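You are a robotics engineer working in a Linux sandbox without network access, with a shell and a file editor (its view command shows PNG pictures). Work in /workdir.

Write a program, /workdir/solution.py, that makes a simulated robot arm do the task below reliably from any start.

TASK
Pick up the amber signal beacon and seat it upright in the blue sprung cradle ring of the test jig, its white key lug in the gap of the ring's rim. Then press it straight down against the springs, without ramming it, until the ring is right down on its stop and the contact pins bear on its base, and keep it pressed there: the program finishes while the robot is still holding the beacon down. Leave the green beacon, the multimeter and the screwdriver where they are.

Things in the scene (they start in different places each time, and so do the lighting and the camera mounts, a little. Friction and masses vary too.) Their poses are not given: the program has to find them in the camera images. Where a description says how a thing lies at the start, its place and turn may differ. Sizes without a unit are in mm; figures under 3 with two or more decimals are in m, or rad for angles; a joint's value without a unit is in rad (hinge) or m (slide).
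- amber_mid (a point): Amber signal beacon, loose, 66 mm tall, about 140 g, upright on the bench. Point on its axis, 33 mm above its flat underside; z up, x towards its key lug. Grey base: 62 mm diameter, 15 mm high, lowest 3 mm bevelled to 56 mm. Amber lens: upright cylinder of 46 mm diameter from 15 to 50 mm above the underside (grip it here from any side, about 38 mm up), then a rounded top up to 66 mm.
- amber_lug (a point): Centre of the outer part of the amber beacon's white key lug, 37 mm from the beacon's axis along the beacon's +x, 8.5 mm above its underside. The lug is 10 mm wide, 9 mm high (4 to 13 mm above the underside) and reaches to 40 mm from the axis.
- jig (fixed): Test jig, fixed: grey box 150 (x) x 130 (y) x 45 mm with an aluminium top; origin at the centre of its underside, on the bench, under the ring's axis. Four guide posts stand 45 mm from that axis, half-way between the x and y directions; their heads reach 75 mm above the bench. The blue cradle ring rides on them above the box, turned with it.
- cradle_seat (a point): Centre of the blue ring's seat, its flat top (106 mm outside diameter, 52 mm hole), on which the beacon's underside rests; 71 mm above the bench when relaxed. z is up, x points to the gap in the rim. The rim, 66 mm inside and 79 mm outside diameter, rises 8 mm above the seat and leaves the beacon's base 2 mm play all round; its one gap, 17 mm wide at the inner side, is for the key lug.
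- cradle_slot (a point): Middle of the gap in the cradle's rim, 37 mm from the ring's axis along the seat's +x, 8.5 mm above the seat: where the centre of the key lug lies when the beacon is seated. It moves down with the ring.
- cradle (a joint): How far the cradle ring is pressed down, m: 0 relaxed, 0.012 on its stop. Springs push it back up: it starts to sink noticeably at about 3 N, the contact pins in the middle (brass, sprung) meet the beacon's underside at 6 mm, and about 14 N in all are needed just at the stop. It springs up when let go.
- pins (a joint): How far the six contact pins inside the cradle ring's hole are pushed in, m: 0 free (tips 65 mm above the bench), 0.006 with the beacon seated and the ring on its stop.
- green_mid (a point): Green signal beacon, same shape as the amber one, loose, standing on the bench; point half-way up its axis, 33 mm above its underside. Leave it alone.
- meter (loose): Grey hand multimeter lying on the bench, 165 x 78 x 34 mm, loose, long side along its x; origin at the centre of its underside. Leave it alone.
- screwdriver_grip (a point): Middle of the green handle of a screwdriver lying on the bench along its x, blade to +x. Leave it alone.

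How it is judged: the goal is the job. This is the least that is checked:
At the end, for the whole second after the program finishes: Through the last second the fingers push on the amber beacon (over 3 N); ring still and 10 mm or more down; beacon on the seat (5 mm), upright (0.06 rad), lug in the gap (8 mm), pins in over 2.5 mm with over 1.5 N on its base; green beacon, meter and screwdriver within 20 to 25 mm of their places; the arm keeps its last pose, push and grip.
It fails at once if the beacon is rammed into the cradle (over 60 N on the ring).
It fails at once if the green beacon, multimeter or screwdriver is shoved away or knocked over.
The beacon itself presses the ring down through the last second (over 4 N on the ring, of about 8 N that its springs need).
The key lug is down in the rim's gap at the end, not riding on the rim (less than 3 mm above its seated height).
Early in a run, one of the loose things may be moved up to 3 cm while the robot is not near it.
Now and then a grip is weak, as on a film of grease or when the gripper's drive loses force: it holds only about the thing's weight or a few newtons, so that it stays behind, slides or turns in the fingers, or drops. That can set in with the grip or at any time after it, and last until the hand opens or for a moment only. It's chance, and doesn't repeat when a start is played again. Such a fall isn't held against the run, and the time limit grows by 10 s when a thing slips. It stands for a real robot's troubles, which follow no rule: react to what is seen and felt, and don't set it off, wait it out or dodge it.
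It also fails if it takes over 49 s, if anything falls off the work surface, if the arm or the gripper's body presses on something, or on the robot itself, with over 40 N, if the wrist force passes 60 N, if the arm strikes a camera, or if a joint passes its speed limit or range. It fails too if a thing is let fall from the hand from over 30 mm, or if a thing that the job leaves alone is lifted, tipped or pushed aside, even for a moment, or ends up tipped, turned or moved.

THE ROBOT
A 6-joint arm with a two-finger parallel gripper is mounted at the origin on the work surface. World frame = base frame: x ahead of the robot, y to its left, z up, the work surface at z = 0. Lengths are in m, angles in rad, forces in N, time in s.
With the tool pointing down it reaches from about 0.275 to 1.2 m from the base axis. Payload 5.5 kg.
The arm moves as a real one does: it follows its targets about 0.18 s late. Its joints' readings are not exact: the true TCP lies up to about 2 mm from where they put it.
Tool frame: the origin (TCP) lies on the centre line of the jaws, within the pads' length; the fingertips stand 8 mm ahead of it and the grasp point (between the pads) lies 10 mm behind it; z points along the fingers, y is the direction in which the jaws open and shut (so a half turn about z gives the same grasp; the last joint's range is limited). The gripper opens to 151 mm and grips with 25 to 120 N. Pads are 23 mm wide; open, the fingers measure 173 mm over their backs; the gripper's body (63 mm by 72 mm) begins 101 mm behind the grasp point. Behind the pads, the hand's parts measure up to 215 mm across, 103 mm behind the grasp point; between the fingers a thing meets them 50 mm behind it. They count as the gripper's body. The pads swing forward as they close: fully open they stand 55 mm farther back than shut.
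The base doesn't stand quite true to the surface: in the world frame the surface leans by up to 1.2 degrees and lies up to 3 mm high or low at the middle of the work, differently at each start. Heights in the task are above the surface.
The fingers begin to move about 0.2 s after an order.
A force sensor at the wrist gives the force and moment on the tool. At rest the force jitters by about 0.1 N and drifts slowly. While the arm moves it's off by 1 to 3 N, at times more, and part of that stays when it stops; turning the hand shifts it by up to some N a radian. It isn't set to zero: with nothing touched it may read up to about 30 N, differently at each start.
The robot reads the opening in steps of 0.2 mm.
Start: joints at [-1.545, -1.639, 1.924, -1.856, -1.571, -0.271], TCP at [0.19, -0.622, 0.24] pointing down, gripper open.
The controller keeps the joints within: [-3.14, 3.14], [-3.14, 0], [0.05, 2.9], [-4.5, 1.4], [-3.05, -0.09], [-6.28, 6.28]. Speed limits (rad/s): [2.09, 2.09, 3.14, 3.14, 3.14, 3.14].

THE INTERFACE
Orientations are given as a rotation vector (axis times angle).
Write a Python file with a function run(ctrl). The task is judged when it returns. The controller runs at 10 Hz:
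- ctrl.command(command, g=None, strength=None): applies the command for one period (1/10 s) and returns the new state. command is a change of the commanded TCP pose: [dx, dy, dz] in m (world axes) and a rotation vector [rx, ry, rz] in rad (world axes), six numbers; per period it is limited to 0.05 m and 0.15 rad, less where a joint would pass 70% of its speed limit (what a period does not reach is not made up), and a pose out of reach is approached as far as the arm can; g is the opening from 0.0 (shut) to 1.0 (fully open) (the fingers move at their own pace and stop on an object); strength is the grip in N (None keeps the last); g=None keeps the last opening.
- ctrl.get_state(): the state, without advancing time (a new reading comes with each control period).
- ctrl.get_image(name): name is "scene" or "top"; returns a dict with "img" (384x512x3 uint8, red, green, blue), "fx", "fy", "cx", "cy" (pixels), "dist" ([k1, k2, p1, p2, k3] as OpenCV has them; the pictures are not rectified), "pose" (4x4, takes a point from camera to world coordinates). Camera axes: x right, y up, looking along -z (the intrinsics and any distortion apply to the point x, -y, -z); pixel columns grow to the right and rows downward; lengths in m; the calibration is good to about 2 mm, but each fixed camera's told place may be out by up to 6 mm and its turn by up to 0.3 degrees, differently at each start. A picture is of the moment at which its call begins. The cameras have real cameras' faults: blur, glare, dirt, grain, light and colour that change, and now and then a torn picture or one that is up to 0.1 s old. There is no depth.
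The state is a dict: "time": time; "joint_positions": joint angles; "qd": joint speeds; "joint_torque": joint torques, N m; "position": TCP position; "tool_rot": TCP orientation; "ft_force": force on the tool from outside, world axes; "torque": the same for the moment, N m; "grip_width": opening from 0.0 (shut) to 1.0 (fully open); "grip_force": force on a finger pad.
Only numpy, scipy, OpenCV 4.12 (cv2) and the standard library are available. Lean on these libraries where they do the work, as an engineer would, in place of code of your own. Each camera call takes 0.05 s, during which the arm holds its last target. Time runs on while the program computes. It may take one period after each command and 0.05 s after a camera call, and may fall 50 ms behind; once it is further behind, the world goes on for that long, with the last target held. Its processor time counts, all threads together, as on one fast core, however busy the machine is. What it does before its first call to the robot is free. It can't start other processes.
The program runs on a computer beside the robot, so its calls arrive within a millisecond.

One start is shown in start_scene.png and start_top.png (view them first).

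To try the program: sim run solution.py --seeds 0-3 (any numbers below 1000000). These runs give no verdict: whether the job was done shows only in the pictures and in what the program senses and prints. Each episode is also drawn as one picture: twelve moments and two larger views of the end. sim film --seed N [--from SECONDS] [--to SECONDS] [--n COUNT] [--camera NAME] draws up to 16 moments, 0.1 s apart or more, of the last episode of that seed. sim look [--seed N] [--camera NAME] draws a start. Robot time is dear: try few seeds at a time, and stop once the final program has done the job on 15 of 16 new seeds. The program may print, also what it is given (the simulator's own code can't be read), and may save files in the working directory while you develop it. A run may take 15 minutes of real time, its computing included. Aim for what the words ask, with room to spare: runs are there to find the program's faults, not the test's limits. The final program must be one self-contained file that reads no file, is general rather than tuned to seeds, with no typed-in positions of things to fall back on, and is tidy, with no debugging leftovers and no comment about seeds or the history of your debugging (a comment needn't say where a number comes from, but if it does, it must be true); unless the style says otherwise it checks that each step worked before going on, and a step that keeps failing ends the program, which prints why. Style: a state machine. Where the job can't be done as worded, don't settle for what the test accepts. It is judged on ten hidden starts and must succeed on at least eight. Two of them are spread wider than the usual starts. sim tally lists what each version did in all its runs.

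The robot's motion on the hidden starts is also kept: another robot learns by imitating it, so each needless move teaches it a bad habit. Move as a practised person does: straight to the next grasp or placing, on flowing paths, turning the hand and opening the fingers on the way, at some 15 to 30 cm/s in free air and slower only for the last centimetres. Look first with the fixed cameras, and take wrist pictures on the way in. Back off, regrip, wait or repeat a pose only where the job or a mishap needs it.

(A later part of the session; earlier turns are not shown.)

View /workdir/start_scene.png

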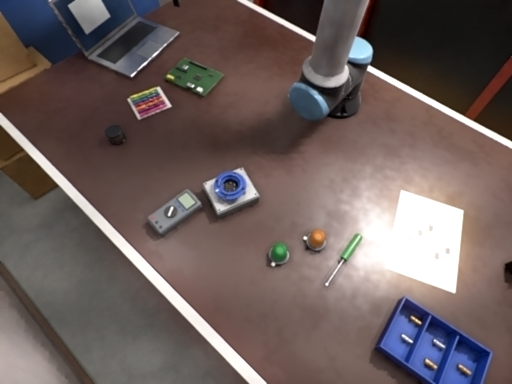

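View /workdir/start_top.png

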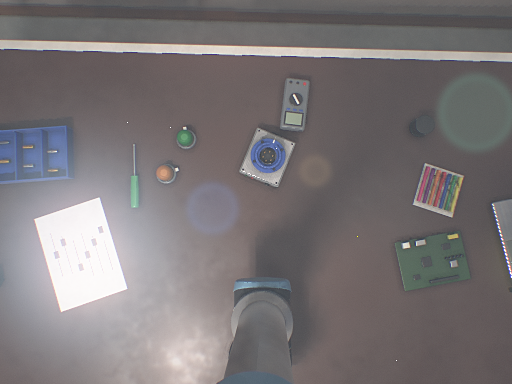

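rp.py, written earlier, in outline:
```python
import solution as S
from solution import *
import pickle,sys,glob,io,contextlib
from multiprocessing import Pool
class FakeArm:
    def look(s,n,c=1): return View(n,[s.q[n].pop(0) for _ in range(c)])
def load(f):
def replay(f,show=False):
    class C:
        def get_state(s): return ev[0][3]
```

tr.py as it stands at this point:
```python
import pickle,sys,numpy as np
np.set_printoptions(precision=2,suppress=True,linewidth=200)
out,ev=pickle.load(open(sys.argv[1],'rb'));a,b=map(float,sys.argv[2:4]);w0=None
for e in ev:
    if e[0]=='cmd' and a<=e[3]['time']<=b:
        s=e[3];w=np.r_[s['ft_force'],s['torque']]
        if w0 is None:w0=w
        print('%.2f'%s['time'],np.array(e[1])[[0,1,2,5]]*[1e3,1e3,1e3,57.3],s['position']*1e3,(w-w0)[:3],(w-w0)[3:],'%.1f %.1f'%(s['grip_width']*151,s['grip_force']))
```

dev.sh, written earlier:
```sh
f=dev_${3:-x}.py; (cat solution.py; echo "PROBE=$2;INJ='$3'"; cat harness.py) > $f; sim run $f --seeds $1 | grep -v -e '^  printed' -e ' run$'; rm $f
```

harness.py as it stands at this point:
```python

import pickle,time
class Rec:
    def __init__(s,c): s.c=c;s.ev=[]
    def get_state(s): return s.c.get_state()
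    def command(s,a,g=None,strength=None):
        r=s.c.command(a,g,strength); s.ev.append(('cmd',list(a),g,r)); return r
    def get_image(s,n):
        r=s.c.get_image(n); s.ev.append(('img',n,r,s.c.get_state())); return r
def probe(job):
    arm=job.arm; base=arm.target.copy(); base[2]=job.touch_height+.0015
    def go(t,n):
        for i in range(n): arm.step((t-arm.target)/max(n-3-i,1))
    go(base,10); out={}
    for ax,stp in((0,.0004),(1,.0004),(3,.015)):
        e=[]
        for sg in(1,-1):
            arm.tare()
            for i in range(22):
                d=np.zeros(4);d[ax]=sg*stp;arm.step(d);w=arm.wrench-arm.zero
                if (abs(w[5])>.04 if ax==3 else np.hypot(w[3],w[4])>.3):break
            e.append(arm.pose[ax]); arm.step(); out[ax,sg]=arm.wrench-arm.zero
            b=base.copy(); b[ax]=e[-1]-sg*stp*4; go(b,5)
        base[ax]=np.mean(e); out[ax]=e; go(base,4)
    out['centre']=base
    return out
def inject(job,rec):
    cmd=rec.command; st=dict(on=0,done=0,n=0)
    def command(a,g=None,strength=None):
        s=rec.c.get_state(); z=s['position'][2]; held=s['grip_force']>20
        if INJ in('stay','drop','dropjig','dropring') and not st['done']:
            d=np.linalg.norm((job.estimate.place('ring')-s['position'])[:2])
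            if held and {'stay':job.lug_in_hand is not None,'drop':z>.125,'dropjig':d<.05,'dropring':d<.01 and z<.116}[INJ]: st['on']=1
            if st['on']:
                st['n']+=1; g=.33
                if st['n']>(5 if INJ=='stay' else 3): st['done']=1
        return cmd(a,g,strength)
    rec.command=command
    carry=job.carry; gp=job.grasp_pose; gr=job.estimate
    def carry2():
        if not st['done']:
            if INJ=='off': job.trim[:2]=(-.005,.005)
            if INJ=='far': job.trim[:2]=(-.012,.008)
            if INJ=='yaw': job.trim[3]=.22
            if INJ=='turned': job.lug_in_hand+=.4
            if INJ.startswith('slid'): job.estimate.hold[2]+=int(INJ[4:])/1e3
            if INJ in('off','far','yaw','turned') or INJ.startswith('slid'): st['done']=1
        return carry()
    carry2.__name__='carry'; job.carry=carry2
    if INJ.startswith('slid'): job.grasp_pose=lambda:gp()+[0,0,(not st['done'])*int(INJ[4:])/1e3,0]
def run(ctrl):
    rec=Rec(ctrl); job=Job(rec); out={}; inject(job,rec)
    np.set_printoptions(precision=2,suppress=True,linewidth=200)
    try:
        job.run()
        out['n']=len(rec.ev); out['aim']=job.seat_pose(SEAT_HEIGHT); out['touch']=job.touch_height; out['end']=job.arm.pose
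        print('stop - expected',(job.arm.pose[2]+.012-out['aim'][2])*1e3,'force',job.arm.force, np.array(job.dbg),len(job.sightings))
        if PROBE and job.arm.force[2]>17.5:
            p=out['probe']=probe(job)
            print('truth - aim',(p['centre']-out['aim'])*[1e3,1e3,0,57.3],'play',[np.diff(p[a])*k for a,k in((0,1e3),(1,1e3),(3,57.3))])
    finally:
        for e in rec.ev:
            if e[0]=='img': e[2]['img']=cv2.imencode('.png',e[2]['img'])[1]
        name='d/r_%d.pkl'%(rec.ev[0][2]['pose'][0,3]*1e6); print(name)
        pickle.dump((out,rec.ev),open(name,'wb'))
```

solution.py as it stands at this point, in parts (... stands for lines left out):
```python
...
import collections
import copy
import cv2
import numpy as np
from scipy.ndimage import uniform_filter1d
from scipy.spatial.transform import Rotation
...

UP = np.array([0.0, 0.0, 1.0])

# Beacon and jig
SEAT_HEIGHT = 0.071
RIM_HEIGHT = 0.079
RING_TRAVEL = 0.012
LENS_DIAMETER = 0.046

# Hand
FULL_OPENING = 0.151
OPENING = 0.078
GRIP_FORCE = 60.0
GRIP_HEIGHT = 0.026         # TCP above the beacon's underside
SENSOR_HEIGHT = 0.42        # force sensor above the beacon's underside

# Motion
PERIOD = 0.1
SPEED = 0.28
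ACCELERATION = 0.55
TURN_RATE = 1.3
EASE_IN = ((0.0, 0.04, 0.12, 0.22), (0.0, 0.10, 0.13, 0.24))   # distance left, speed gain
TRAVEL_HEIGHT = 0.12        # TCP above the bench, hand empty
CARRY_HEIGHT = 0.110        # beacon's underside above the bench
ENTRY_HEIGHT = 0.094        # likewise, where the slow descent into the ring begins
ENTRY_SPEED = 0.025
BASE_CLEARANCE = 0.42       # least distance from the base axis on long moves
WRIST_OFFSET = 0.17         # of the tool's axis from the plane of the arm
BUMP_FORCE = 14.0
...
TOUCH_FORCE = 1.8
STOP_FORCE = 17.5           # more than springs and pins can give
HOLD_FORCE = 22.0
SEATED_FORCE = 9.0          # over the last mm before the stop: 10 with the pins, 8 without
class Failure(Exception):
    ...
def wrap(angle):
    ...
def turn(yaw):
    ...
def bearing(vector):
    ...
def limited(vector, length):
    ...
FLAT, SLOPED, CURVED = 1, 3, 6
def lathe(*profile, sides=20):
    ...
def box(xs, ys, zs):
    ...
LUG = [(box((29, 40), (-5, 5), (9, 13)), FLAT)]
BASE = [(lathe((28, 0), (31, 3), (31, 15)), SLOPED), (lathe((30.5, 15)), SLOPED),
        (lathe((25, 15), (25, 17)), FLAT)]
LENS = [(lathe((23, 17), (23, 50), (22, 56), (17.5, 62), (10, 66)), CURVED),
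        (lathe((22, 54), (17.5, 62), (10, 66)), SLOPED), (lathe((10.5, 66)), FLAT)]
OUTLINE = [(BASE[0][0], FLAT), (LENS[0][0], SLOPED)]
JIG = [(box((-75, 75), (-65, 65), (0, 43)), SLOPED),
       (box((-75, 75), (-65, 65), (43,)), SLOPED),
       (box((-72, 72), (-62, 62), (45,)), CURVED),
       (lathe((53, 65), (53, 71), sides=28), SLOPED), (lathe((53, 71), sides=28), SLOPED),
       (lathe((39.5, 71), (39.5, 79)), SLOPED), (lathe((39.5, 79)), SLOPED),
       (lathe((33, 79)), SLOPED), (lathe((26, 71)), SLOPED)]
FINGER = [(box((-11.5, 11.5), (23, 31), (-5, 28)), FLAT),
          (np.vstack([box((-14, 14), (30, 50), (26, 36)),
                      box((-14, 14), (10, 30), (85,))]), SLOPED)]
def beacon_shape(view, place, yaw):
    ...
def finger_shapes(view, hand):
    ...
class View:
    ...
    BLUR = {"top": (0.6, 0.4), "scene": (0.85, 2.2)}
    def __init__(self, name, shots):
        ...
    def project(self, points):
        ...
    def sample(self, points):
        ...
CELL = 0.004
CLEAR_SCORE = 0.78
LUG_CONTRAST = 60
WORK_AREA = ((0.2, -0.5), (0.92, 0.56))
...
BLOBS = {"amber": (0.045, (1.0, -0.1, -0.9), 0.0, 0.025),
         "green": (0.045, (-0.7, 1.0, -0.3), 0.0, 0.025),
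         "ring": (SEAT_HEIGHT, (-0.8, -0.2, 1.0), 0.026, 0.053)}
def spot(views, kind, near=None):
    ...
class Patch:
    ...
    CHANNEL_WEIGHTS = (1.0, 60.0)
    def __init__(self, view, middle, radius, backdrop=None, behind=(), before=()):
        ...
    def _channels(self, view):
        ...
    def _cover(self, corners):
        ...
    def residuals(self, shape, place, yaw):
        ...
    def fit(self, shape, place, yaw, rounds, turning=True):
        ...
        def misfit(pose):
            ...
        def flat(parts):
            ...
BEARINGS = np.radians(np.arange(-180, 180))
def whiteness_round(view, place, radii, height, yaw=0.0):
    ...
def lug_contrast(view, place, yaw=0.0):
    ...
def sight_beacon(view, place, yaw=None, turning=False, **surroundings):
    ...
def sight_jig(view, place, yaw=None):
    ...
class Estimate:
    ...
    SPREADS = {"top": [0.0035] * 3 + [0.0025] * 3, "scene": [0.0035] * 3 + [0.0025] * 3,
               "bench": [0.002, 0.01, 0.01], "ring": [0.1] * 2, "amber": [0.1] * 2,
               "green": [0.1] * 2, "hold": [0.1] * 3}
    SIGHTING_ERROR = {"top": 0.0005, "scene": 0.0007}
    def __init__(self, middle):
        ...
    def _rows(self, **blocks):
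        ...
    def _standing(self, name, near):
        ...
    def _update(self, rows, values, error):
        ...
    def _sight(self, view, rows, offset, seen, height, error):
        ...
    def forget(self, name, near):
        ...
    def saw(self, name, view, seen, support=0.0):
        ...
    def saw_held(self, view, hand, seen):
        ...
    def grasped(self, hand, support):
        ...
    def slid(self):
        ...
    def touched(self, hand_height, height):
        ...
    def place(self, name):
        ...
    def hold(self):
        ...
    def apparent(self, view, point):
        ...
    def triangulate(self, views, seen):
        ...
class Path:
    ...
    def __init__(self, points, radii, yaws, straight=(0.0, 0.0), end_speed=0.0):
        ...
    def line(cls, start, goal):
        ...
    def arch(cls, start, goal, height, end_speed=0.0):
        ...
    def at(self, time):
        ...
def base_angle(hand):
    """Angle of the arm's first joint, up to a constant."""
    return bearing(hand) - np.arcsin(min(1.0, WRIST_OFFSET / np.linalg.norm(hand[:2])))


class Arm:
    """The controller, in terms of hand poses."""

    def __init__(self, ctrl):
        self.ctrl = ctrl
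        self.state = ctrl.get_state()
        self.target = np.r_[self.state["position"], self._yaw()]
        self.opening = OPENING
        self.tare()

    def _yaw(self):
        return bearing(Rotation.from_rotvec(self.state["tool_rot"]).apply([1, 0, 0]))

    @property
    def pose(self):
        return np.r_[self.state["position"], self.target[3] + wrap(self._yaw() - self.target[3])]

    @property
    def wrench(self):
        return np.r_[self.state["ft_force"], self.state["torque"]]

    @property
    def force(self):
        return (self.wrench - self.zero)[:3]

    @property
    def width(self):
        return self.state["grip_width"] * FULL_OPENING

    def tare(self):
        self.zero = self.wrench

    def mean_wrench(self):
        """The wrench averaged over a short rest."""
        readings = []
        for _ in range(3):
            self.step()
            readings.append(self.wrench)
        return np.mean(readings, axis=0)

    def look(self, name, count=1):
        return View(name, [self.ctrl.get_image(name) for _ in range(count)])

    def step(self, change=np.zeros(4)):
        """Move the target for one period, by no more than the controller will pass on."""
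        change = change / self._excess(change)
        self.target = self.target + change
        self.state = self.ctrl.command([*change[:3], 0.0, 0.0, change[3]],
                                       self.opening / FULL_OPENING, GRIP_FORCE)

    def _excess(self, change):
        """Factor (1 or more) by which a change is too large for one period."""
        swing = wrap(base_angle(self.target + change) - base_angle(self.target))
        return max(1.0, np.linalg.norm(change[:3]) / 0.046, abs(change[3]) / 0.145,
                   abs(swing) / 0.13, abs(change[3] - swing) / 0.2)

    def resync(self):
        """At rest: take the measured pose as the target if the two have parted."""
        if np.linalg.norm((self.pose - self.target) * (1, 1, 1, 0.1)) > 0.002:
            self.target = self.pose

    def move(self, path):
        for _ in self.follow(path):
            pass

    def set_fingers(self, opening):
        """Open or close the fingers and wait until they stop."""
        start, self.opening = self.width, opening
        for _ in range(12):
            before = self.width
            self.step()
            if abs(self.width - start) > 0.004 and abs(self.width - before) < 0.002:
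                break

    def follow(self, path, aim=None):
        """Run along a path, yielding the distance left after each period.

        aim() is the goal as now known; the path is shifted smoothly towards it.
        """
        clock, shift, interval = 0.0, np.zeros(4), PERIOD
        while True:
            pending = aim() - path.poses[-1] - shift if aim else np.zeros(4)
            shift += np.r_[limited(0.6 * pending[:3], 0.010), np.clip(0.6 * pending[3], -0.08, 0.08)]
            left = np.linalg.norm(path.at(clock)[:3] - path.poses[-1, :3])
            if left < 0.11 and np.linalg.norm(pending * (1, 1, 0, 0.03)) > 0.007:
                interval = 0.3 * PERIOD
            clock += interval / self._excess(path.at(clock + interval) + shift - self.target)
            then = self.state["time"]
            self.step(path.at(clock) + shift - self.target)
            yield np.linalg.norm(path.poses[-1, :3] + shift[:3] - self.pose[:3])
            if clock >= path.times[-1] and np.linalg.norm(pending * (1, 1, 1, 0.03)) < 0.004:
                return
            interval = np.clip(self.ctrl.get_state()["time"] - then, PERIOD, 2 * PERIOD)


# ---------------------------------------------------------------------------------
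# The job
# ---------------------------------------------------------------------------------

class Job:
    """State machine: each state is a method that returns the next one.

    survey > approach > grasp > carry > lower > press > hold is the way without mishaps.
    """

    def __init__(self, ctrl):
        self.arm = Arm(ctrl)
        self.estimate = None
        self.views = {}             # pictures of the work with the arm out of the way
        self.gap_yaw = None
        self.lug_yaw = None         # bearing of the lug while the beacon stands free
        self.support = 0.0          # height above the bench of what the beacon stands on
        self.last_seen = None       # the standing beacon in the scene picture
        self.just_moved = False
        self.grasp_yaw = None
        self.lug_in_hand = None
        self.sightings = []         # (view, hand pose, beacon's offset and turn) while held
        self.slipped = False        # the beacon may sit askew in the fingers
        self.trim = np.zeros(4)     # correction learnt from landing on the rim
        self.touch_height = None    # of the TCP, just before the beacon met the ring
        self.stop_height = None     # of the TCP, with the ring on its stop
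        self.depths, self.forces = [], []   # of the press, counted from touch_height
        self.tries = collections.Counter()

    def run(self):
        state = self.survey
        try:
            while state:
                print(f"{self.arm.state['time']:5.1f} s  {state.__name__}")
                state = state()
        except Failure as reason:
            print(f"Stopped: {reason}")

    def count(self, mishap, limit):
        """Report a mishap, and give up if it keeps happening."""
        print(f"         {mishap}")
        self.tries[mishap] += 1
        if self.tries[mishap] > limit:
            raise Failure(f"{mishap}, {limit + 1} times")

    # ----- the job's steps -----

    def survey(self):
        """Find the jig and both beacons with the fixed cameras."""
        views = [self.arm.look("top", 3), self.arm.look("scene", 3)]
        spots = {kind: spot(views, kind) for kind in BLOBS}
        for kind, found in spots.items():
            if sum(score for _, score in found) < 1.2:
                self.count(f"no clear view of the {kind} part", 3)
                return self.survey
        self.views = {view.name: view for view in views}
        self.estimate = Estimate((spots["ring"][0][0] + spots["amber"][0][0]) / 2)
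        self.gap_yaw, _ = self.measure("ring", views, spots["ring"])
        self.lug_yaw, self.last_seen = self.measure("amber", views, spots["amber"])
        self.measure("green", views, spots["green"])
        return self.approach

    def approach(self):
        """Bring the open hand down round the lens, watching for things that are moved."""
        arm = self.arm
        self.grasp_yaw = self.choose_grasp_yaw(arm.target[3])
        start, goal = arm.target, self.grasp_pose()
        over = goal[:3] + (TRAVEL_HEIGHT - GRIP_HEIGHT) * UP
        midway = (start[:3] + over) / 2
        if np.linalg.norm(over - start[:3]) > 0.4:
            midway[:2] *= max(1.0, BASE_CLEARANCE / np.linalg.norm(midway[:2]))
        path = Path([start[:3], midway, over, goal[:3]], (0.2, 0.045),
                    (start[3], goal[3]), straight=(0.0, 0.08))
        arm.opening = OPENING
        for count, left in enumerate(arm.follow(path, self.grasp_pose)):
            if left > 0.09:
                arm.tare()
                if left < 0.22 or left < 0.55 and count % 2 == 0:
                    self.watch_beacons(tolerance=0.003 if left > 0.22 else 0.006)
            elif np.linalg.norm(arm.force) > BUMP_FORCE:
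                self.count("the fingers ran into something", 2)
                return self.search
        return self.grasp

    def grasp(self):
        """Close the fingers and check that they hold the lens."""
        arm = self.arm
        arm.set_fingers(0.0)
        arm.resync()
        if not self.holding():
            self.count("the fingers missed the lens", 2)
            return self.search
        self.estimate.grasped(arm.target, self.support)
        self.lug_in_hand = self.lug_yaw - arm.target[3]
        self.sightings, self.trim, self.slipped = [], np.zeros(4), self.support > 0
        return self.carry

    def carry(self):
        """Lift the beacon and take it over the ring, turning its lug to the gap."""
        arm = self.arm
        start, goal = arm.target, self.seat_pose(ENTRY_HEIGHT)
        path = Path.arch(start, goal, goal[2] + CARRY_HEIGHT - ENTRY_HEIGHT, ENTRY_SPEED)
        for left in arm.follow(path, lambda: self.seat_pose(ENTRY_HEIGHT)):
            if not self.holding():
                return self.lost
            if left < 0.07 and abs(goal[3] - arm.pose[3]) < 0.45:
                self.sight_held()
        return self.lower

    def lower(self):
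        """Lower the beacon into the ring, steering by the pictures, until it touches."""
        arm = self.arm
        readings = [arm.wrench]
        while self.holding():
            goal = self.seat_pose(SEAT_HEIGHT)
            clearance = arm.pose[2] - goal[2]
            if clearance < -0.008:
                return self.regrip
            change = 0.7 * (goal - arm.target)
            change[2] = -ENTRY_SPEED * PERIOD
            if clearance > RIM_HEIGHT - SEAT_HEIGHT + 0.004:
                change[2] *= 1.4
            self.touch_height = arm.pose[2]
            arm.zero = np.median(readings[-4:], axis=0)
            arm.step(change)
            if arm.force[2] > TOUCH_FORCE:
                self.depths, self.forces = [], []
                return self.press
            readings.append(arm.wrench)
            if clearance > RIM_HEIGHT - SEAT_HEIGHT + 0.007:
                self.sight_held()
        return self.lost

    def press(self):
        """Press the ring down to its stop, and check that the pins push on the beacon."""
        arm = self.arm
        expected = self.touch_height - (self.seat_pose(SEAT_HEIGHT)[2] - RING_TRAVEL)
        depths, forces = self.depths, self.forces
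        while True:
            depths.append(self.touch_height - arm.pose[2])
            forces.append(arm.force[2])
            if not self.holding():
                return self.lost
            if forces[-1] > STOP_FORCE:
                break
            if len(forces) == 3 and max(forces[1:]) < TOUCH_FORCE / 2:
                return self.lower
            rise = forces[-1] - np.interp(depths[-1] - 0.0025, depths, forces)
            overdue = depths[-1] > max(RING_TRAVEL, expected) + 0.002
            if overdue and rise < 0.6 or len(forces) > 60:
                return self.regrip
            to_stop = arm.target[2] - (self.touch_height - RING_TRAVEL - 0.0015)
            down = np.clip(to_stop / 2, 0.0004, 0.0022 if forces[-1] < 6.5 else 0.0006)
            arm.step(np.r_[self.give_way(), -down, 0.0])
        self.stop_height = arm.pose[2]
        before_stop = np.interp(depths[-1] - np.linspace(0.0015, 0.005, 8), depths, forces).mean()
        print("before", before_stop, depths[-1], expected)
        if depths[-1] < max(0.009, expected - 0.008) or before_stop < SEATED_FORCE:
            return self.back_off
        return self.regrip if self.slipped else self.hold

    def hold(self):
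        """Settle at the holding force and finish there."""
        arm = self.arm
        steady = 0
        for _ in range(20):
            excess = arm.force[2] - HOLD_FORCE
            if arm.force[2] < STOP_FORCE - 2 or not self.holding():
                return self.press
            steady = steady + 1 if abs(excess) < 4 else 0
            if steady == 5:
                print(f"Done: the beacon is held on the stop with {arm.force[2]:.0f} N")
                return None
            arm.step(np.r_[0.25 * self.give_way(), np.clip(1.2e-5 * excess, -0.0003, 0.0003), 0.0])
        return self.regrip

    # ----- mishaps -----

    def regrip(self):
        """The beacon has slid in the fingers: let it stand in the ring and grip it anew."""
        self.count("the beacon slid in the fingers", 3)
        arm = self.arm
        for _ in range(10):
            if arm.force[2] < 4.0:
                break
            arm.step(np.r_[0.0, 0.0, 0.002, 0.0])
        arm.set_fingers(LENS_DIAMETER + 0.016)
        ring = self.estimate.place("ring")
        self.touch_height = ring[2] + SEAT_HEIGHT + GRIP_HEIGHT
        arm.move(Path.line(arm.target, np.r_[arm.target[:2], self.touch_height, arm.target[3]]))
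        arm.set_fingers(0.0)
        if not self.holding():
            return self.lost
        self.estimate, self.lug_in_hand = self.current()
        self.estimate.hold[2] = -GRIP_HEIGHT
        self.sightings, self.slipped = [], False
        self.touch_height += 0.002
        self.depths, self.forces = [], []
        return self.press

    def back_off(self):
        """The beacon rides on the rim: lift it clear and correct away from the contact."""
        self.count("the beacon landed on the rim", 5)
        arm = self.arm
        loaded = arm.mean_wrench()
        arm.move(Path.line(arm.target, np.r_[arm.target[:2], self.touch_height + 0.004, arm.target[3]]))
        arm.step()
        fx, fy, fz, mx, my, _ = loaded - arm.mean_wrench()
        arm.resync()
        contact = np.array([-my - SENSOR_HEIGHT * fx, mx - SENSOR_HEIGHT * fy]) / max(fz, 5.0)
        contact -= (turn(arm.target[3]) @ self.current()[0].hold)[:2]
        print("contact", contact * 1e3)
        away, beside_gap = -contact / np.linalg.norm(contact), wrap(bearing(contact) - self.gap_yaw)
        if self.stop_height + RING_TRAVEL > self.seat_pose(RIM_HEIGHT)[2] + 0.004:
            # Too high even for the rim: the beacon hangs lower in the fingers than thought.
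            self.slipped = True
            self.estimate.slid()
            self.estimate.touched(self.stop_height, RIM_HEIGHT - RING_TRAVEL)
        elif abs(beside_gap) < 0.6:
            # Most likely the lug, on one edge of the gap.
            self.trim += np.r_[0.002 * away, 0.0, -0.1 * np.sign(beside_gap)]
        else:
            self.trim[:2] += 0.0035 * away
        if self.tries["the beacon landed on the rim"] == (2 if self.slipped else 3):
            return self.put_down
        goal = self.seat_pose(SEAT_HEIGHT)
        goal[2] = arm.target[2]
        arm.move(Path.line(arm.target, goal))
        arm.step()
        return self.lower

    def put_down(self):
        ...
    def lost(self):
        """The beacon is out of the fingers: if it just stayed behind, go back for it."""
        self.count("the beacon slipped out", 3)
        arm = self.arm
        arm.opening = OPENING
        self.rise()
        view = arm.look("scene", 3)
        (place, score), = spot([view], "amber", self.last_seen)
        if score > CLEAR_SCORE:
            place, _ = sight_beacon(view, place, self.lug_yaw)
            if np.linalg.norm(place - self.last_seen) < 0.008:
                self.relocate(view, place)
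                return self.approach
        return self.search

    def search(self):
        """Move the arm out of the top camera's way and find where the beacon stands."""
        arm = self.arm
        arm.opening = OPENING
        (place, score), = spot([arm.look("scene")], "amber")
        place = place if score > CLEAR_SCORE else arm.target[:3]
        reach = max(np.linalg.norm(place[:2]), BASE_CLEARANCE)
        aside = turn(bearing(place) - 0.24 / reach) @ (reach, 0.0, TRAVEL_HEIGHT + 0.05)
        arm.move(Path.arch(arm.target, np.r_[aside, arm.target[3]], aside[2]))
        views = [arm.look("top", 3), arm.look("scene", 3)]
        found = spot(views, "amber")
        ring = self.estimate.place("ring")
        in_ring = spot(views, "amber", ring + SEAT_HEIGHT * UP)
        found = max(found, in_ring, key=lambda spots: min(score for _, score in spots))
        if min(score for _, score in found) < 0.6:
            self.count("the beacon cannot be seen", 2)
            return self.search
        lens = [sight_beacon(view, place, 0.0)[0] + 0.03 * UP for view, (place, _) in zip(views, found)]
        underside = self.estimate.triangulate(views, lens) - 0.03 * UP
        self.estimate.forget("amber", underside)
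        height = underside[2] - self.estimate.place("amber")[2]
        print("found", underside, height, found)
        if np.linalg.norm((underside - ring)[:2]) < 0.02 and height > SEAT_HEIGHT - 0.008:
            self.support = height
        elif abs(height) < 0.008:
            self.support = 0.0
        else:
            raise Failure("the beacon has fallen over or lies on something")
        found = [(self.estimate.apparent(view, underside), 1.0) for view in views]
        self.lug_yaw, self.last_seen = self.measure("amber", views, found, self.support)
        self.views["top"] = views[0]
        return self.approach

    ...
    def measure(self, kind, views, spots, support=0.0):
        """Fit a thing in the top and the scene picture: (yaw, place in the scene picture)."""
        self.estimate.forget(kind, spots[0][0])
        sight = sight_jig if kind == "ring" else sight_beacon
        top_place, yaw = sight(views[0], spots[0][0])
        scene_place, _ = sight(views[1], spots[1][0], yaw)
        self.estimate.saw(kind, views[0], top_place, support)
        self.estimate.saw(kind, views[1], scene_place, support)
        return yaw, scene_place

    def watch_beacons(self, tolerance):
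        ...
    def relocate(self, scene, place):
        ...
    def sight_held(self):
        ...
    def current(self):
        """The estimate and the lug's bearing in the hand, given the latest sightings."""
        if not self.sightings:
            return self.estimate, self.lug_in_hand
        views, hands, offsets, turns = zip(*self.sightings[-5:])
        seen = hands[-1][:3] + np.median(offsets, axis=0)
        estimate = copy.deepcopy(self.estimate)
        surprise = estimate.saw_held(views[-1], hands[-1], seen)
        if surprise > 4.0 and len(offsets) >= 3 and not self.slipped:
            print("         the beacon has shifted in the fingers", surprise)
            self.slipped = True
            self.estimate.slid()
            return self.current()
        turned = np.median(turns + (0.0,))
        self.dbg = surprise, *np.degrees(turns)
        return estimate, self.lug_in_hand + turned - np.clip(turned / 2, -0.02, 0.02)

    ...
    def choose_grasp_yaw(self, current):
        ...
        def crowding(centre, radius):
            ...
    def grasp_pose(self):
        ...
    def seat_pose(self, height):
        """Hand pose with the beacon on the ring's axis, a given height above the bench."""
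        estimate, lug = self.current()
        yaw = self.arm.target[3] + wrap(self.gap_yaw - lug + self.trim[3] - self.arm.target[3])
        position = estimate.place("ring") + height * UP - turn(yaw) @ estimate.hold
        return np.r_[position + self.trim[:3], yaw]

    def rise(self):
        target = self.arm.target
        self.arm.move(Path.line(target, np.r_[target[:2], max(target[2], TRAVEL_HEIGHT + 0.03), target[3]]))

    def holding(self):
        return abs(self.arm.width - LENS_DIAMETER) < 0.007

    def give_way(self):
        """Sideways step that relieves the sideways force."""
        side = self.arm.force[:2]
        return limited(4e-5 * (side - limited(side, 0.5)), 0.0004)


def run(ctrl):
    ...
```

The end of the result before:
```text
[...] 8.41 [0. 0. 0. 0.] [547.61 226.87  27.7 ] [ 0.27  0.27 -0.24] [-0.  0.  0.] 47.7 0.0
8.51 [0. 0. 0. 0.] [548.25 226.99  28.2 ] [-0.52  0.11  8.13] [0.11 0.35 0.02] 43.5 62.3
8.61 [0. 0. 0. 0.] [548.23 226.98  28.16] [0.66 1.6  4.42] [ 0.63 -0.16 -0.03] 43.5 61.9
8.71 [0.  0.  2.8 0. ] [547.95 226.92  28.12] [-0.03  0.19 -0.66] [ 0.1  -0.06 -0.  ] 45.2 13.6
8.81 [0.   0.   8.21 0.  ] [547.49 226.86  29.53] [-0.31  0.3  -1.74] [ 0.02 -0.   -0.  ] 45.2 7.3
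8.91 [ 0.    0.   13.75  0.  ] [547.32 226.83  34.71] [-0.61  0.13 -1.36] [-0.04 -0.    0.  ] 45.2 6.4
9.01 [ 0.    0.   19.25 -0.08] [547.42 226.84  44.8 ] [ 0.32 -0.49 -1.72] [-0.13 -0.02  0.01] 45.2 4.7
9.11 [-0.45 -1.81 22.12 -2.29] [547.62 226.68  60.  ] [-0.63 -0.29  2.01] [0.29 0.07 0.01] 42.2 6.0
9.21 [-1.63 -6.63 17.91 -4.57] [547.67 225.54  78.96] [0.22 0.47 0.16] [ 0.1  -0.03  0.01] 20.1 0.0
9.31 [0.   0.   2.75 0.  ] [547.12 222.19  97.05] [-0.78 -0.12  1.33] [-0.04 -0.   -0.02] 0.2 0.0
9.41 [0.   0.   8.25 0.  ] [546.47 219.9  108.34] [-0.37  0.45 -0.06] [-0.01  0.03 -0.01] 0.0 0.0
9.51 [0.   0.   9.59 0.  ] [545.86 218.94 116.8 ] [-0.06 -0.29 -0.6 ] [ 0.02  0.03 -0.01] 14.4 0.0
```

```bash
cd /workdir; python3 - <<'E'
s=open('solution.py').read()
def rep(a,b):
    global s
    assert s.count(a)==1,(s.count(a),a)
    s=s.replace(a,b)
rep('''            if not self.holding():
                return self.lost
            if left < 0.07''','''            if not self.holding():
                return self.lost
            if not self.gripping_firmly():
                if np.linalg.norm(arm.pose[:3] - start[:3]) < 0.015:
                    return self.set_back
                self.slipped = True
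            if left < 0.07''')
rep('''        arm = self.arm
        start, goal = arm.target, self.seat_pose(ENTRY_HEIGHT)
''','''        arm = self.arm
        if not self.gripping_firmly():
            return self.set_back
        start, goal = arm.target, self.seat_pose(ENTRY_HEIGHT)
''')
rep('''    def regrip(self):''','''    def set_back(self):
        """The grip has gone weak as the lift began: stand the beacon again and grip anew."""
        self.count("the grip is weak", 3)
        arm = self.arm
        for _ in arm.follow(Path.line(arm.target, self.grasp_pose())):
            if arm.force[2] > BUMP_FORCE:
                break
        arm.set_fingers(LOOSE_OPENING)
        if np.linalg.norm(arm.target - self.grasp_pose()) > 0.001:
            arm.move(Path.line(arm.target, self.grasp_pose()))
        return self.grasp

    def regrip(self):''')
rep("arm.set_fingers(LENS_DIAMETER + 0.016)","arm.set_fingers(LOOSE_OPENING)")
rep("GRIP_FORCE = 60.0\n","LOOSE_OPENING = 0.062       # frees the beacon but leaves it no room to topple\nGRIP_FORCE = 60.0\n")
rep("LENS_DIAMETER = 0.046\n","LENS_DIAMETER = 0.046\nBEACON_WEIGHT = 1.4\n")
rep('''        arm.move(Path.line(arm.target, np.r_[arm.target[:2], self.touch_height, arm.target[3]]))
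        arm.set_fingers(0.0)
''','''        arm.go_to_height(self.touch_height)
        arm.zero = arm.mean_wrench() - BEACON_WEIGHT * np.r_[UP, 0, 0, 0]
        arm.set_fingers(0.0)
''')
rep("arm.move(Path.line(arm.target, np.r_[arm.target[:2], self.touch_height + 0.004, arm.target[3]]))","arm.go_to_height(self.touch_height + 0.004)")
rep('''    def rise(self):
        target = self.arm.target
        self.arm.move(Path.line(target, np.r_[target[:2], max(target[2], TRAVEL_HEIGHT + 0.03), target[3]]))

''','')
rep("        self.rise()\n","        arm.go_to_height(max(arm.target[2], TRAVEL_HEIGHT + 0.03))\n")
rep('''    def set_fingers(self''','''    def go_to_height(self, z):
        self.move(Path.line(self.target, np.r_[self.target[:2], z, self.target[3]]))

    def set_fingers(self''')
rep('''    def give_way(self):''','''    def gripping_firmly(self):
        return self.arm.state["grip_force"] > 0.6 * GRIP_FORCE

    def give_way(self):''')
rep("if arm.force[2] > TOUCH_FORCE:\n","if arm.force[2] > TOUCH_FORCE or np.linalg.norm(arm.force) > 2 * TOUCH_FORCE:\n")
rep("if len(forces) == 3 and max(forces[1:]) < TOUCH_FORCE / 2:","if len(forces) == 3 and np.linalg.norm(arm.force) < 0.6 * TOUCH_FORCE:")
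rep('''            if forces[-1] > STOP_FORCE:
                break
''','''            if forces[-1] > STOP_FORCE or np.linalg.norm(arm.force[:2]) > BUMP_FORCE:
                break
''')
rep('''        if depths[-1] < max(0.009, expected - 0.008) or before_stop < SEATED_FORCE:
            return self.back_off
        return self.regrip if self.slipped else self.hold''','''        if (forces[-1] < STOP_FORCE or before_stop < SEATED_FORCE
                or depths[-1] < max(0.007, expected - 0.009)):
            return self.back_off
        return self.hold if self.gripping_firmly() and not self.slipped else self.regrip''')
a=s.index("        steady = 0\n");b=s.index("    # ----- mishaps")
s=s[:a]+'''        heights = []
        for _ in range(20):
            excess = arm.force[2] - HOLD_FORCE
            if arm.force[2] < STOP_FORCE - 2 or not self.holding():
                return self.press
            if not self.gripping_firmly():
                break
            heights = heights + [arm.pose[2]] if abs(excess) < 5 else []
            if len(heights) >= 4 and heights[-4] - heights[-1] < 0.00015 and excess > -3:
                print(f"Done: the beacon is held on the stop with {arm.force[2]:.0f} N")
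                return None
            down = np.clip(-1.2e-5 * excess, -0.0003, 0.0003)
            arm.step(np.r_[0.25 * self.give_way(), -down, 0.0])
        return self.regrip

'''+s[b:]
a=s.index("        if surprise > 4.0");b=s.index("        turned = np.median(turns")
s=s[:a]+'''        if len(offsets) >= 3 and surprise > (2.5 if self.slipped else 3.6):
            self.slipped = True
            estimate = copy.deepcopy(self.estimate)
            estimate.slid()
            estimate.saw_held(views[-1], hands[-1], seen)
'''+s[b:]
rep("abs(height) < 0.008","abs(height) < 0.01")
rep('''        self.estimate.saw(kind, views[1], scene_place, support)
        return yaw, scene_place''','''        self.estimate.saw(kind, views[1], scene_place, support)
        return yaw, scene_place''')
open('solution.py','w').write(s)
h=open('harness.py').read()
h=h.replace("'dropjig':d<.05","'dropjig':d<.15").replace("g=.33\n","g=.33 if INJ=='stay' else .4\n")
h=h.replace("        return cmd(a,g,strength)","""        r=cmd(a,g,strength)
        if INJ=='weak' and not st['done'] and held and z>job.grasp_pose()[2]+.004: st['done']=1; r=dict(r,grip_force=12.)
        return r""")
open('harness.py','w').write(h)
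E
bash dev.sh 25-26 0 dropjig; bash dev.sh 27 0 dropring;  bash dev.sh 28 0 weak; bash dev.sh 29 0 yaw;  bash dev.sh 30 0 drop
```

```text
seed 25: ran (29.3 s, 0.6 s of it while the program computed)
  peaks (forces smoothed over 0.04 s; joint_speed as a share of its limit): {'wrist_N': 20.6, 'joint_speed': 0.59}
      0.0 s  survey
      0.0 s  approach
      4.6 s  grasp
      5.2 s  carry
      7.6 s  lost
             the beacon slipped out
      8.0 s  search
    found [ 0.47 -0.09  0.01] 0.008939748572462472 [(array([ 0.47, -0.09,  0.  ]), 0.9124535322189331), (array([ 0.48, -0.1 ,  0.  ]), 0.8264011740684509)]
      9.5 s  approach
     11.7 s  grasp
     12.2 s  carry
     15.1 s  lower
     15.8 s  press
    before 12.098706649962578 0.014255461697130475 0.023321023495018273
     17.4 s  back_off
             the beacon landed on the rim
    contact [25.69 18.18]
     18.9 s  lower
     19.6 s  press
    before 8.132582930901602 0.008145444257662143 0.014967938227676017
     20.0 s  back_off
             the beacon landed on the rim
    contact [29.41 25.58]
     21.1 s  put_down
     24.8 s  search
    found [ 0.48 -0.09  0.01] 0.012146811283087987 [(array([ 0.48, -0.08,  0.  ]), 0.9173954129219055), (array([ 0.48, -0.09,  0.  ]), 0.8294610381126404)]
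    Stopped: the beacon has fallen over or lies on something
    stop - expected 84.04461417866823 force [-0.57 -0.21  1.93] [3.1 0.  0.  0.  0.  0. ] 16
    d/r_449112.pkl
seed 26: stopped at 9.95 s: the program stopped with an error, or used up its computing time (9.95 s, 0.15 s of it while the program computed)
  peaks (forces smoothed over 0.04 s; joint_speed as a share of its limit): {'wrist_N': 13.13, 'joint_speed': 0.59}
    Traceback (most recent call last):
    AttributeError: 'Job' object has no attribute 'dbg'
      0.0 s  survey
      0.0 s  approach
    moved [-3.08 -0.51  0.  ]
    moved [2.07 0.37 0.  ]
      4.7 s  grasp
      5.2 s  carry
      7.8 s  lost
             the beacon slipped out
      8.2 s  search
    found [ 0.5  -0.08 -0.02] -0.016754978003928996 [(array([ 0.49, -0.08,  0.  ]), 0.9448851346969604), (array([ 0.51, -0.07,  0.  ]), 0.9095637202262878)]
    Stopped: the beacon has fallen over or lies on something
    d/r_463227.pkl
seed 25 drawn, picture: /workdir/pics/film_46_25.png
seed 26 drawn, picture: /workdir/pics/film_46_26.png
seed 27: ran (21.59 s, 0.44 s of it while the program computed)
  peaks (forces smoothed over 0.04 s; joint_speed as a share of its limit): {'wrist_N': 25.33, 'joint_speed': 0.37}
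      0.0 s  survey
      0.0 s  approach
    moved [ 11.68 -25.22   0.  ]
      4.5 s  grasp
      5.1 s  carry
      7.5 s  lower
      8.1 s  press
      8.2 s  lost
             the beacon slipped out
      9.0 s  search
    found [ 0.49 -0.07  0.07] 0.0720747730976489 [(array([ 0.49, -0.08,  0.07]), 0.9466702342033386), (array([ 0.5 , -0.07,  0.07]), 0.7161228060722351)]
     11.0 s  approach
     13.1 s  grasp
     13.7 s  carry
     14.4 s  lower
     15.6 s  press
    before 10.05358940027029 0.012347859500261113 0.014163054930717983
     16.4 s  regrip
             the beacon slid in the fingers
     18.6 s  press
    before 10.013012241744823 0.013593207485612255 0.013826538681977224
     19.8 s  hold
    Done: the beacon is held on the stop with 26 N
    stop - expected 0.1332559994031285 force [-5.35  2.81 26.18] [0.82 0.8  2.29 1.29 1.57 3.1 ] 0
    d/r_417760.pkl
seed 27 drawn, picture: /workdir/pics/film_47_27.png
seed 28: ran (15.98 s, 0.33 s of it while the program computed)
  peaks (forces smoothed over 0.04 s; joint_speed as a share of its limit): {'wrist_N': 28.81, 'joint_speed': 0.48}
      0.0 s  survey
      0.0 s  approach
    moved [-19.12  13.53   0.  ]
      5.0 s  grasp
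      5.6 s  carry
      8.4 s  lower
      9.5 s  press
    before 9.999708905055586 0.013693875009165815 0.01423530311300715
     10.5 s  regrip
             the beacon slid in the fingers
     12.6 s  press
    before 10.474994358729283 0.013680240975941865 0.014085159719051957
     13.9 s  hold
    Done: the beacon is held on the stop with 21 N
    stop - expected 0.35445451758214785 force [-0.84  0.52 21.05] [ 1.9  -1.64 -1.83 -2.2  -2.42 -1.92] 0
    d/r_440780.pkl
seed 28 drawn, picture: /workdir/pics/film_48_28.png
seed 29: ran (17.96 s, 0.21 s of it while the program computed)
  peaks (forces smoothed over 0.04 s; joint_speed as a share of its limit): {'wrist_N': 26.41, 'joint_speed': 0.41}
      0.0 s  survey
      0.0 s  approach
    moved [-11.32  30.71   0.  ]
      4.7 s  grasp
      5.3 s  carry
      7.4 s  lower
      8.5 s  press
    before 8.191468251717392 0.01330672867508731 0.017032959024562574
      9.4 s  back_off
             the beacon landed on the rim
    contact [33.81 -2.07]
     10.9 s  lower
     11.3 s  press
    before 8.841447238008836 0.01474809683367781 0.017523293737450832
     12.6 s  back_off
             the beacon landed on the rim
    contact [-1.95 -1.05]
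     14.1 s  lower
     14.4 s  press
    before 9.200928758548507 0.016632629122784154 0.02003173860253052
     16.2 s  hold
    Done: the beacon is held on the stop with 21 N
    stop - expected 2.9993186992500753 force [-4.49  1.27 21.41] [ 1.   -0.31 -0.83 -0.82 -0.12 -1.22] 8
    d/r_457604.pkl
seed 29 drawn, picture: /workdir/pics/film_49_29.png
seed 30: stopped at 9.50 s: the program stopped with an error, or used up its computing time (9.5 s, 0.2 s of it while the program computed)
  peaks (forces smoothed over 0.04 s; joint_speed as a share of its limit): {'wrist_N': 13.07, 'joint_speed': 0.5}
    Traceback (most recent call last):
    AttributeError: 'Job' object has no attribute 'dbg'
      0.0 s  survey
      0.0 s  approach
    moved [7.72 8.76 0.  ]
    moved [8.78 2.63 0.  ]
      5.1 s  grasp
      5.7 s  carry
      6.9 s  lost
             the beacon slipped out
      7.3 s  search
    found [ 0.64  0.27 -0.02] -0.012384785436455478 [(array([0.63, 0.26, 0.  ]), 0.8943579792976379), (array([0.64, 0.27, 0.  ]), 0.9451227784156799)]
    Stopped: the beacon has fallen over or lies on something
    d/r_418754.pkl
seed 30 drawn, picture: /workdir/pics/film_50_30.png
```

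```bash
cd /workdir; cat > t16.py <<'E'
from rp import *
rows=[]
for f,p in (('449112',(.475,-.09,.03)),('463227',(.5,-.08,.03)),('418754',(.64,.27,.03))):
    out,ev=load(f'd/r_{f}.pkl');r=[]
    tops=[i for i,e in enumerate(ev) if e[0]=='img' and e[1]=='top' and e[3]['time']>7]
    for i in (tops[0],tops[0]+3):
        e=ev[i];v=View(e[1],[e[2]]);c=v.project(np.array(p));r.append(cv2.resize(cv2.getRectSubPix(e[2]['img'],(70,70),tuple(map(float,c))),(350,350),interpolation=cv2.INTER_CUBIC))
    rows.append(np.vstack(r))
cv2.imwrite('f.png',np.hstack(rows)[...,::-1])
E
python3 t16.py; python3 tr.py d/r_457604.pkl 8.2 17| cut -c1-130
```

View /workdir/f.png

```text
8.26 [ 0.01  0.03 -2.5   0.03] [475.99 -79.   106.66] [0. 0. 0.] [0. 0. 0.] 43.7 61.6
8.36 [ 0.    0.01 -2.5   0.01] [476.   -78.94 104.03] [-0.01 -0.07  0.16] [-0.01  0.01 -0.01] 43.7 61.6
8.46 [ 0.   0.  -2.5  0. ] [476.11 -79.   101.59] [-0.8  -0.17  4.11] [ 0.02  0.32 -0.  ] 43.7 61.9
8.56 [-0.02 -0.   -2.2   0.  ] [476.17 -79.04  99.16] [-1.78  0.04  5.02] [-0.03  0.53 -0.01] 43.7 62.1
8.66 [-0.05  0.   -2.2   0.  ] [476.13 -79.08  96.83] [-2.06 -0.02  6.12] [-0.07  0.7  -0.01] 43.7 62.2
8.76 [-0.07  0.   -1.12  0.  ] [476.18 -79.15  94.77] [-2.5  -0.49  7.12] [-0.13  0.74 -0.01] 43.7 62.3
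8.86 [-0.08 -0.01 -0.56  0.  ] [476.2 -79.2  93.2] [-2.97 -0.16  9.44] [-0.01  0.98 -0.  ] 43.7 62.5
8.96 [-0.1 -0.  -0.4  0. ] [476.18 -79.24  92.23] [-3.04 -0.13 10.58] [ 0.06  1.12 -0.01] 43.7 62.6
9.06 [-0.1 -0.  -0.4  0. ] [476.16 -79.24  91.64] [-3.29  0.31 11.19] [ 0.16  1.12 -0.02] 43.7 62.7
9.16 [-0.11  0.01 -0.4   0.  ] [476.13 -79.26  91.18] [-2.78  0.43 12.  ] [ 0.23  1.02 -0.02] 43.7 62.8
9.26 [-0.09  0.02 -0.4   0.  ] [476.15 -79.33  90.93] [-5.    1.06 17.09] [0.46 1.76 0.02] 43.7 63.5
9.36 [-0.18  0.04 -0.4   0.  ] [476.19 -79.42  90.72] [-6.51  1.65 20.86] [0.61 2.23 0.05] 43.7 64.0
9.46 [0. 0. 0. 0.] [476.17 -79.48  90.55] [-8.19  2.16 24.86] [0.83 2.76 0.07] 43.7 64.4
9.56 [0. 0. 0. 0.] [476.17 -79.52  90.46] [-9.01  2.55 26.06] [0.95 3.   0.08] 43.7 64.6
9.66 [0. 0. 0. 0.] [476.21 -79.52  90.45] [-7.74  1.7  25.68] [0.74 2.62 0.05] 43.7 64.7
9.76 [0.   0.   2.75 0.  ] [476.22 -79.55  90.61] [-4.9   1.25 20.3 ] [0.51 1.53 0.04] 43.7 64.0
9.86 [0.   0.   6.75 0.  ] [476.09 -79.4   91.88] [ 0.89 -0.19 10.33] [-0.31 -0.58 -0.  ] 43.7 62.8
9.96 [0.   0.   5.63 0.  ] [475.92 -79.27  95.76] [ 1.47 -0.06  5.74] [-0.18 -0.77 -0.02] 43.7 62.3
10.06 [0.   0.   3.65 0.  ] [475.74 -79.11 100.62] [1.18 0.11 4.21] [-0.   -0.51 -0.  ] 43.7 62.0
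10.16 [0.   0.   0.16 0.  ] [475.47 -78.99 104.64] [0.31 0.53 0.24] [ 0.    0.03 -0.01] 43.7 61.6
10.26 [0. 0. 0. 0.] [475.29 -78.9  106.71] [0.35 0.24 0.36] [-0.   -0.01 -0.01] 43.7 61.6
10.36 [0. 0. 0. 0.] [475.21 -78.85 107.52] [0.17 0.01 0.51] [-0.  0.  0.] 43.7 61.6
10.46 [0. 0. 0. 0.] [475.19 -78.83 107.77] [0.41 0.04 0.45] [ 0.   -0.01 -0.01] 43.7 61.6
10.56 [0. 0. 0. 0.] [475.16 -78.83 107.89] [ 0.22 -0.35  0.54] [ 0.    0.   -0.01] 43.7 61.6
10.66 [-0.96 -0.07  0.   -5.71] [475.07 -78.82 107.9 ] [ 0.31 -0.16  0.35] [ 0.   -0.02  0.  ] 43.7 61.6
10.76 [-0.03 -0.    0.   -0.02] [474.67 -78.86 107.93] [-0.25 -0.25  0.38] [ 0.    0.   -0.01] 43.7 61.6
10.86 [0. 0. 0. 0.] [474.38 -78.89 107.94] [ 0.37  0.15 -0.03] [-0.01  0.01 -0.01] 43.7 61.6
10.96 [ 0.   0.  -2.5  0. ] [474.25 -78.88 107.75] [ 0.26 -0.1   0.3 ] [-0. -0. -0.] 43.7 61.6
11.06 [ 0.   0.  -2.5  0. ] [474.23 -78.94 106.54] [0.51 0.28 0.54] [-0. -0. -0.] 43.7 61.6
11.16 [ 0.   0.  -2.5  0. ] [474.22 -78.92 104.52] [ 0.28 -0.01  0.37] [ 0.01  0.01 -0.  ] 43.7 61.6
11.26 [ 0.   0.  -2.5  0. ] [474.29 -78.96 102.28] [-0.79  0.12  3.62] [0.08 0.31 0.  ] 43.7 61.8
11.36 [-0.02  0.   -2.2   0.  ] [474.32 -79.03  99.93] [-1.1   0.51  4.76] [ 0.06  0.45 -0.01] 43.7 62.0
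11.46 [-0.04  0.01 -2.2   0.  ] [474.37 -79.07  97.68] [-0.47  0.11  5.37] [ 0.06  0.45 -0.  ] 43.7 62.1
11.56 [-0.01  0.   -1.3   0.  ] [474.42 -79.1   95.58] [-1.47  0.16  6.5 ] [ 0.01  0.51 -0.  ] 43.7 62.3
11.66 [-0.05  0.   -0.65  0.  ] [474.42 -79.15  93.91] [-2.    0.45  7.87] [0.09 0.64 0.  ] 43.7 62.4
11.76 [-0.07  0.01 -0.4   0.  ] [474.44 -79.2   92.84] [-2.44  0.87  9.44] [ 0.18  0.82 -0.  ] 43.7 62.5
11.86 [-0.09  0.03 -0.4   0.  ] [474.46 -79.18  92.21] [-2.52  0.82 10.18] [0.21 0.82 0.01] 43.7 62.7
11.96 [-0.09  0.02 -0.4   0.  ] [474.45 -79.22  91.77] [-2.4   0.83 10.68] [0.24 0.79 0.01] 43.7 62.7
12.06 [-0.09  0.02 -0.4   0.  ] [474.4  -79.2   91.36] [-1.93  1.11 11.35] [0.24 0.71 0.01] 43.7 62.7
12.16 [-0.07  0.03 -0.4   0.  ] [474.41 -79.21  91.05] [-1.79  0.85 11.78] [0.23 0.65 0.01] 43.7 62.8
12.26 [-0.07  0.02 -0.4   0.  ] [474.38 -79.22  90.68] [-1.55  0.91 12.11] [0.22 0.58 0.01] 43.7 62.8
12.36 [-0.06  0.03 -0.4   0.  ] [474.35 -79.22  90.31] [-2.2   0.97 13.69] [0.2  0.75 0.02] 43.7 63.1
12.46 [-0.08  0.03 -0.4   0.  ] [474.36 -79.3   90.05] [-3.3   1.37 16.58] [0.35 1.11 0.02] 43.7 63.4
12.56 [-0.13  0.05 -0.4   0.  ] [474.39 -79.31  89.77] [-4.26  1.38 18.44] [0.42 1.28 0.01] 43.7 63.7
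12.66 [0. 0. 0. 0.] [474.41 -79.34  89.53] [-4.14  1.51 20.09] [0.44 1.33 0.03] 43.7 63.9
12.76 [0. 0. 0. 0.] [474.32 -79.54  89.26] [-0.17 -3.52 12.77] [-1.57  0.4  -0.26] 43.7 62.9
12.86 [0. 0. 0. 0.] [474.29 -79.59  89.16] [-0.14 -3.39 13.08] [-1.55  0.4  -0.27] 43.7 62.9
12.96 [0.   0.   2.75 0.  ] [474.26 -79.61  89.32] [ 0.43 -3.43 12.21] [-1.66  0.19 -0.25] 43.7 62.9
13.06 [0.   0.   6.97 0.  ] [474.22 -79.57  90.91] [ 1.43 -4.24  9.55] [-1.86 -0.29 -0.22] 43.7 62.6
13.16 [0.   0.   5.91 0.  ] [474.11 -79.49  94.99] [ 2.05 -5.52  4.18] [-2.29 -0.71 -0.17] 43.7 62.0
13.26 [0.  0.  4.3 0. ] [473.94 -79.44 100.13] [ 1.91 -4.95  2.41] [-2.32 -0.55 -0.17] 43.7 61.8
13.36 [0.   0.   0.52 0.  ] [473.51 -78.95 104.32] [0.12 0.34 0.25] [ 0.08 -0.   -0.01] 43.7 62.0
13.46 [0. 0. 0. 0.] [473.41 -78.72 106.84] [ 0.43 -0.12  0.44] [0.   0.01 0.01] 43.7 62.0
13.56 [0. 0. 0. 0.] [473.34 -78.67 107.87] [0.13 0.18 0.24] [0. 0. 0.] 43.7 62.0
13.66 [0. 0. 0. 0.] [473.33 -78.68 108.26] [-0.07  0.19  0.16] [-0.01  0.    0.  ] 43.7 62.0
13.76 [0. 0. 0. 0.] [473.3  -78.63 108.37] [0.18 0.28 0.26] [-0.  0. -0.] 43.7 62.0
13.86 [2.5  0.89 0.   0.  ] [473.46 -78.5  108.38] [-0.04 -0.15  0.11] [-0.03  0.06 -0.01] 43.7 62.0
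13.96 [1.46 0.52 0.   0.  ] [474.65 -78.19 108.44] [0.1  0.04 0.22] [-0.01  0.02 -0.01] 43.7 62.0
14.06 [0. 0. 0. 0.] [476.01 -77.67 108.41] [ 0.56  0.34 -0.12] [ 0.   -0.03  0.  ] 43.7 62.0
14.16 [ 0.   0.  -2.5  0. ] [476.85 -77.42 108.3 ] [0.55 0.13 0.25] [ 0.   -0.02  0.  ] 43.7 62.0
14.26 [ 0.   0.  -2.5  0. ] [477.13 -77.34 107.03] [ 0.43  0.21 -0.12] [ 0.01  0.   -0.01] 43.7 62.0
14.36 [ 0.   0.  -2.5  0. ] [477.21 -77.33 105.03] [-1.53 -0.58  3.5 ] [-0.31  0.65  0.02] 43.7 62.2
14.46 [-0.06 -0.02 -2.2   0.  ] [477.27 -77.44 102.83] [-2.25 -0.78  4.03] [-0.36  0.91  0.02] 43.7 62.3
14.56 [-0.09 -0.03 -2.2   0.  ] [477.28 -77.52 100.59] [-2.61 -1.34  5.07] [-0.54  1.09  0.01] 43.7 62.4
14.66 [-0.11 -0.05 -1.55  0.  ] [477.24 -77.6   98.47] [-3.16 -1.57  6.25] [-0.71  1.18  0.02] 43.7 62.6
14.76 [-0.13 -0.06 -0.77  0.  ] [477.22 -77.72  96.71] [-3.01 -1.85  7.65] [-0.75  1.2   0.01] 43.7 62.7
14.86 [-0.12 -0.07 -0.4   0.  ] [477.15 -77.82  95.51] [-3.07 -2.04  7.67] [-0.85  1.22  0.01] 43.7 62.8
14.96 [-0.13 -0.08 -0.4   0.  ] [477.07 -77.93  94.76] [-3.61 -2.26  7.79] [-0.93  1.26  0.01] 43.7 62.8
15.06 [-0.15 -0.09 -0.4   0.  ] [476.95 -78.01  94.24] [-3.57 -2.67  8.11] [-0.98  1.27  0.01] 43.7 62.8
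15.16 [-0.15 -0.1  -0.4   0.  ] [476.88 -78.09  93.86] [-3.33 -2.33  9.03] [-0.89  1.3   0.01] 43.7 62.8
15.26 [-0.14 -0.09 -0.4   0.  ] [476.76 -78.24  93.47] [-3.13 -2.42  9.35] [-0.9   1.31 -0.01] 43.7 62.8
15.36 [-0.13 -0.09 -0.4   0.  ] [476.64 -78.36  93.1 ] [-4.15 -3.41  9.91] [-1.21  1.57 -0.01] 43.7 63.0
15.46 [-0.17 -0.13 -0.4   0.  ] [476.5  -78.5   92.73] [-3.67 -2.63  9.72] [-1.2   1.32  0.08] 43.7 63.1
15.56 [-0.15 -0.1  -0.4   0.  ] [476.43 -78.6   92.36] [-3.04 -1.86 10.14] [-0.92  1.1   0.06] 43.7 63.2
15.66 [-0.13 -0.07 -0.4   0.  ] [476.38 -78.68  92.03] [-2.49 -1.37 10.79] [-0.6   0.84  0.06] 43.7 63.2
15.76 [-0.1  -0.05 -0.4   0.  ] [476.31 -78.72  91.66] [-1.81 -0.62 11.1 ] [-0.34  0.63  0.08] 43.7 63.3
15.86 [-0.08 -0.03 -0.4   0.  ] [476.28 -78.77  91.33] [-1.56 -0.19 11.47] [-0.14  0.47  0.08] 43.7 63.3
15.96 [-0.06 -0.01 -0.4   0.  ] [476.23 -78.81  90.96] [-1.63 -0.17 12.07] [-0.05  0.4   0.07] 43.7 63.4
16.06 [-0.07 -0.01 -0.4   0.  ] [476.24 -78.88  90.67] [-3.37  0.45 15.93] [0.15 0.96 0.08] 43.7 63.7
16.16 [-0.14  0.01 -0.4   0.  ] [476.24 -78.99  90.4 ] [-4.59  0.83 19.09] [0.31 1.41 0.11] 43.7 64.1
16.26 [-0.05  0.01 -0.03  0.  ] [476.24 -79.04  90.19] [-5.12  1.22 21.22] [0.42 1.66 0.13] 43.7 64.4
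16.36 [-0.05  0.01 -0.01  0.  ] [476.24 -79.08  90.05] [-5.43  1.23 21.83] [0.46 1.67 0.11] 43.7 64.5
16.46 [-0.05  0.01 -0.    0.  ] [476.21 -79.07  89.99] [-4.96  1.61 21.94] [0.47 1.54 0.11] 43.7 64.6
16.56 [-0.05  0.01  0.    0.  ] [476.19 -79.08  89.98] [-4.34  1.2  21.61] [0.43 1.37 0.11] 43.7 64.5
16.66 [-0.04  0.01 -0.    0.  ] [476.19 -79.06  90.  ] [-3.94  1.47 21.29] [0.41 1.2  0.11] 43.7 64.5
```

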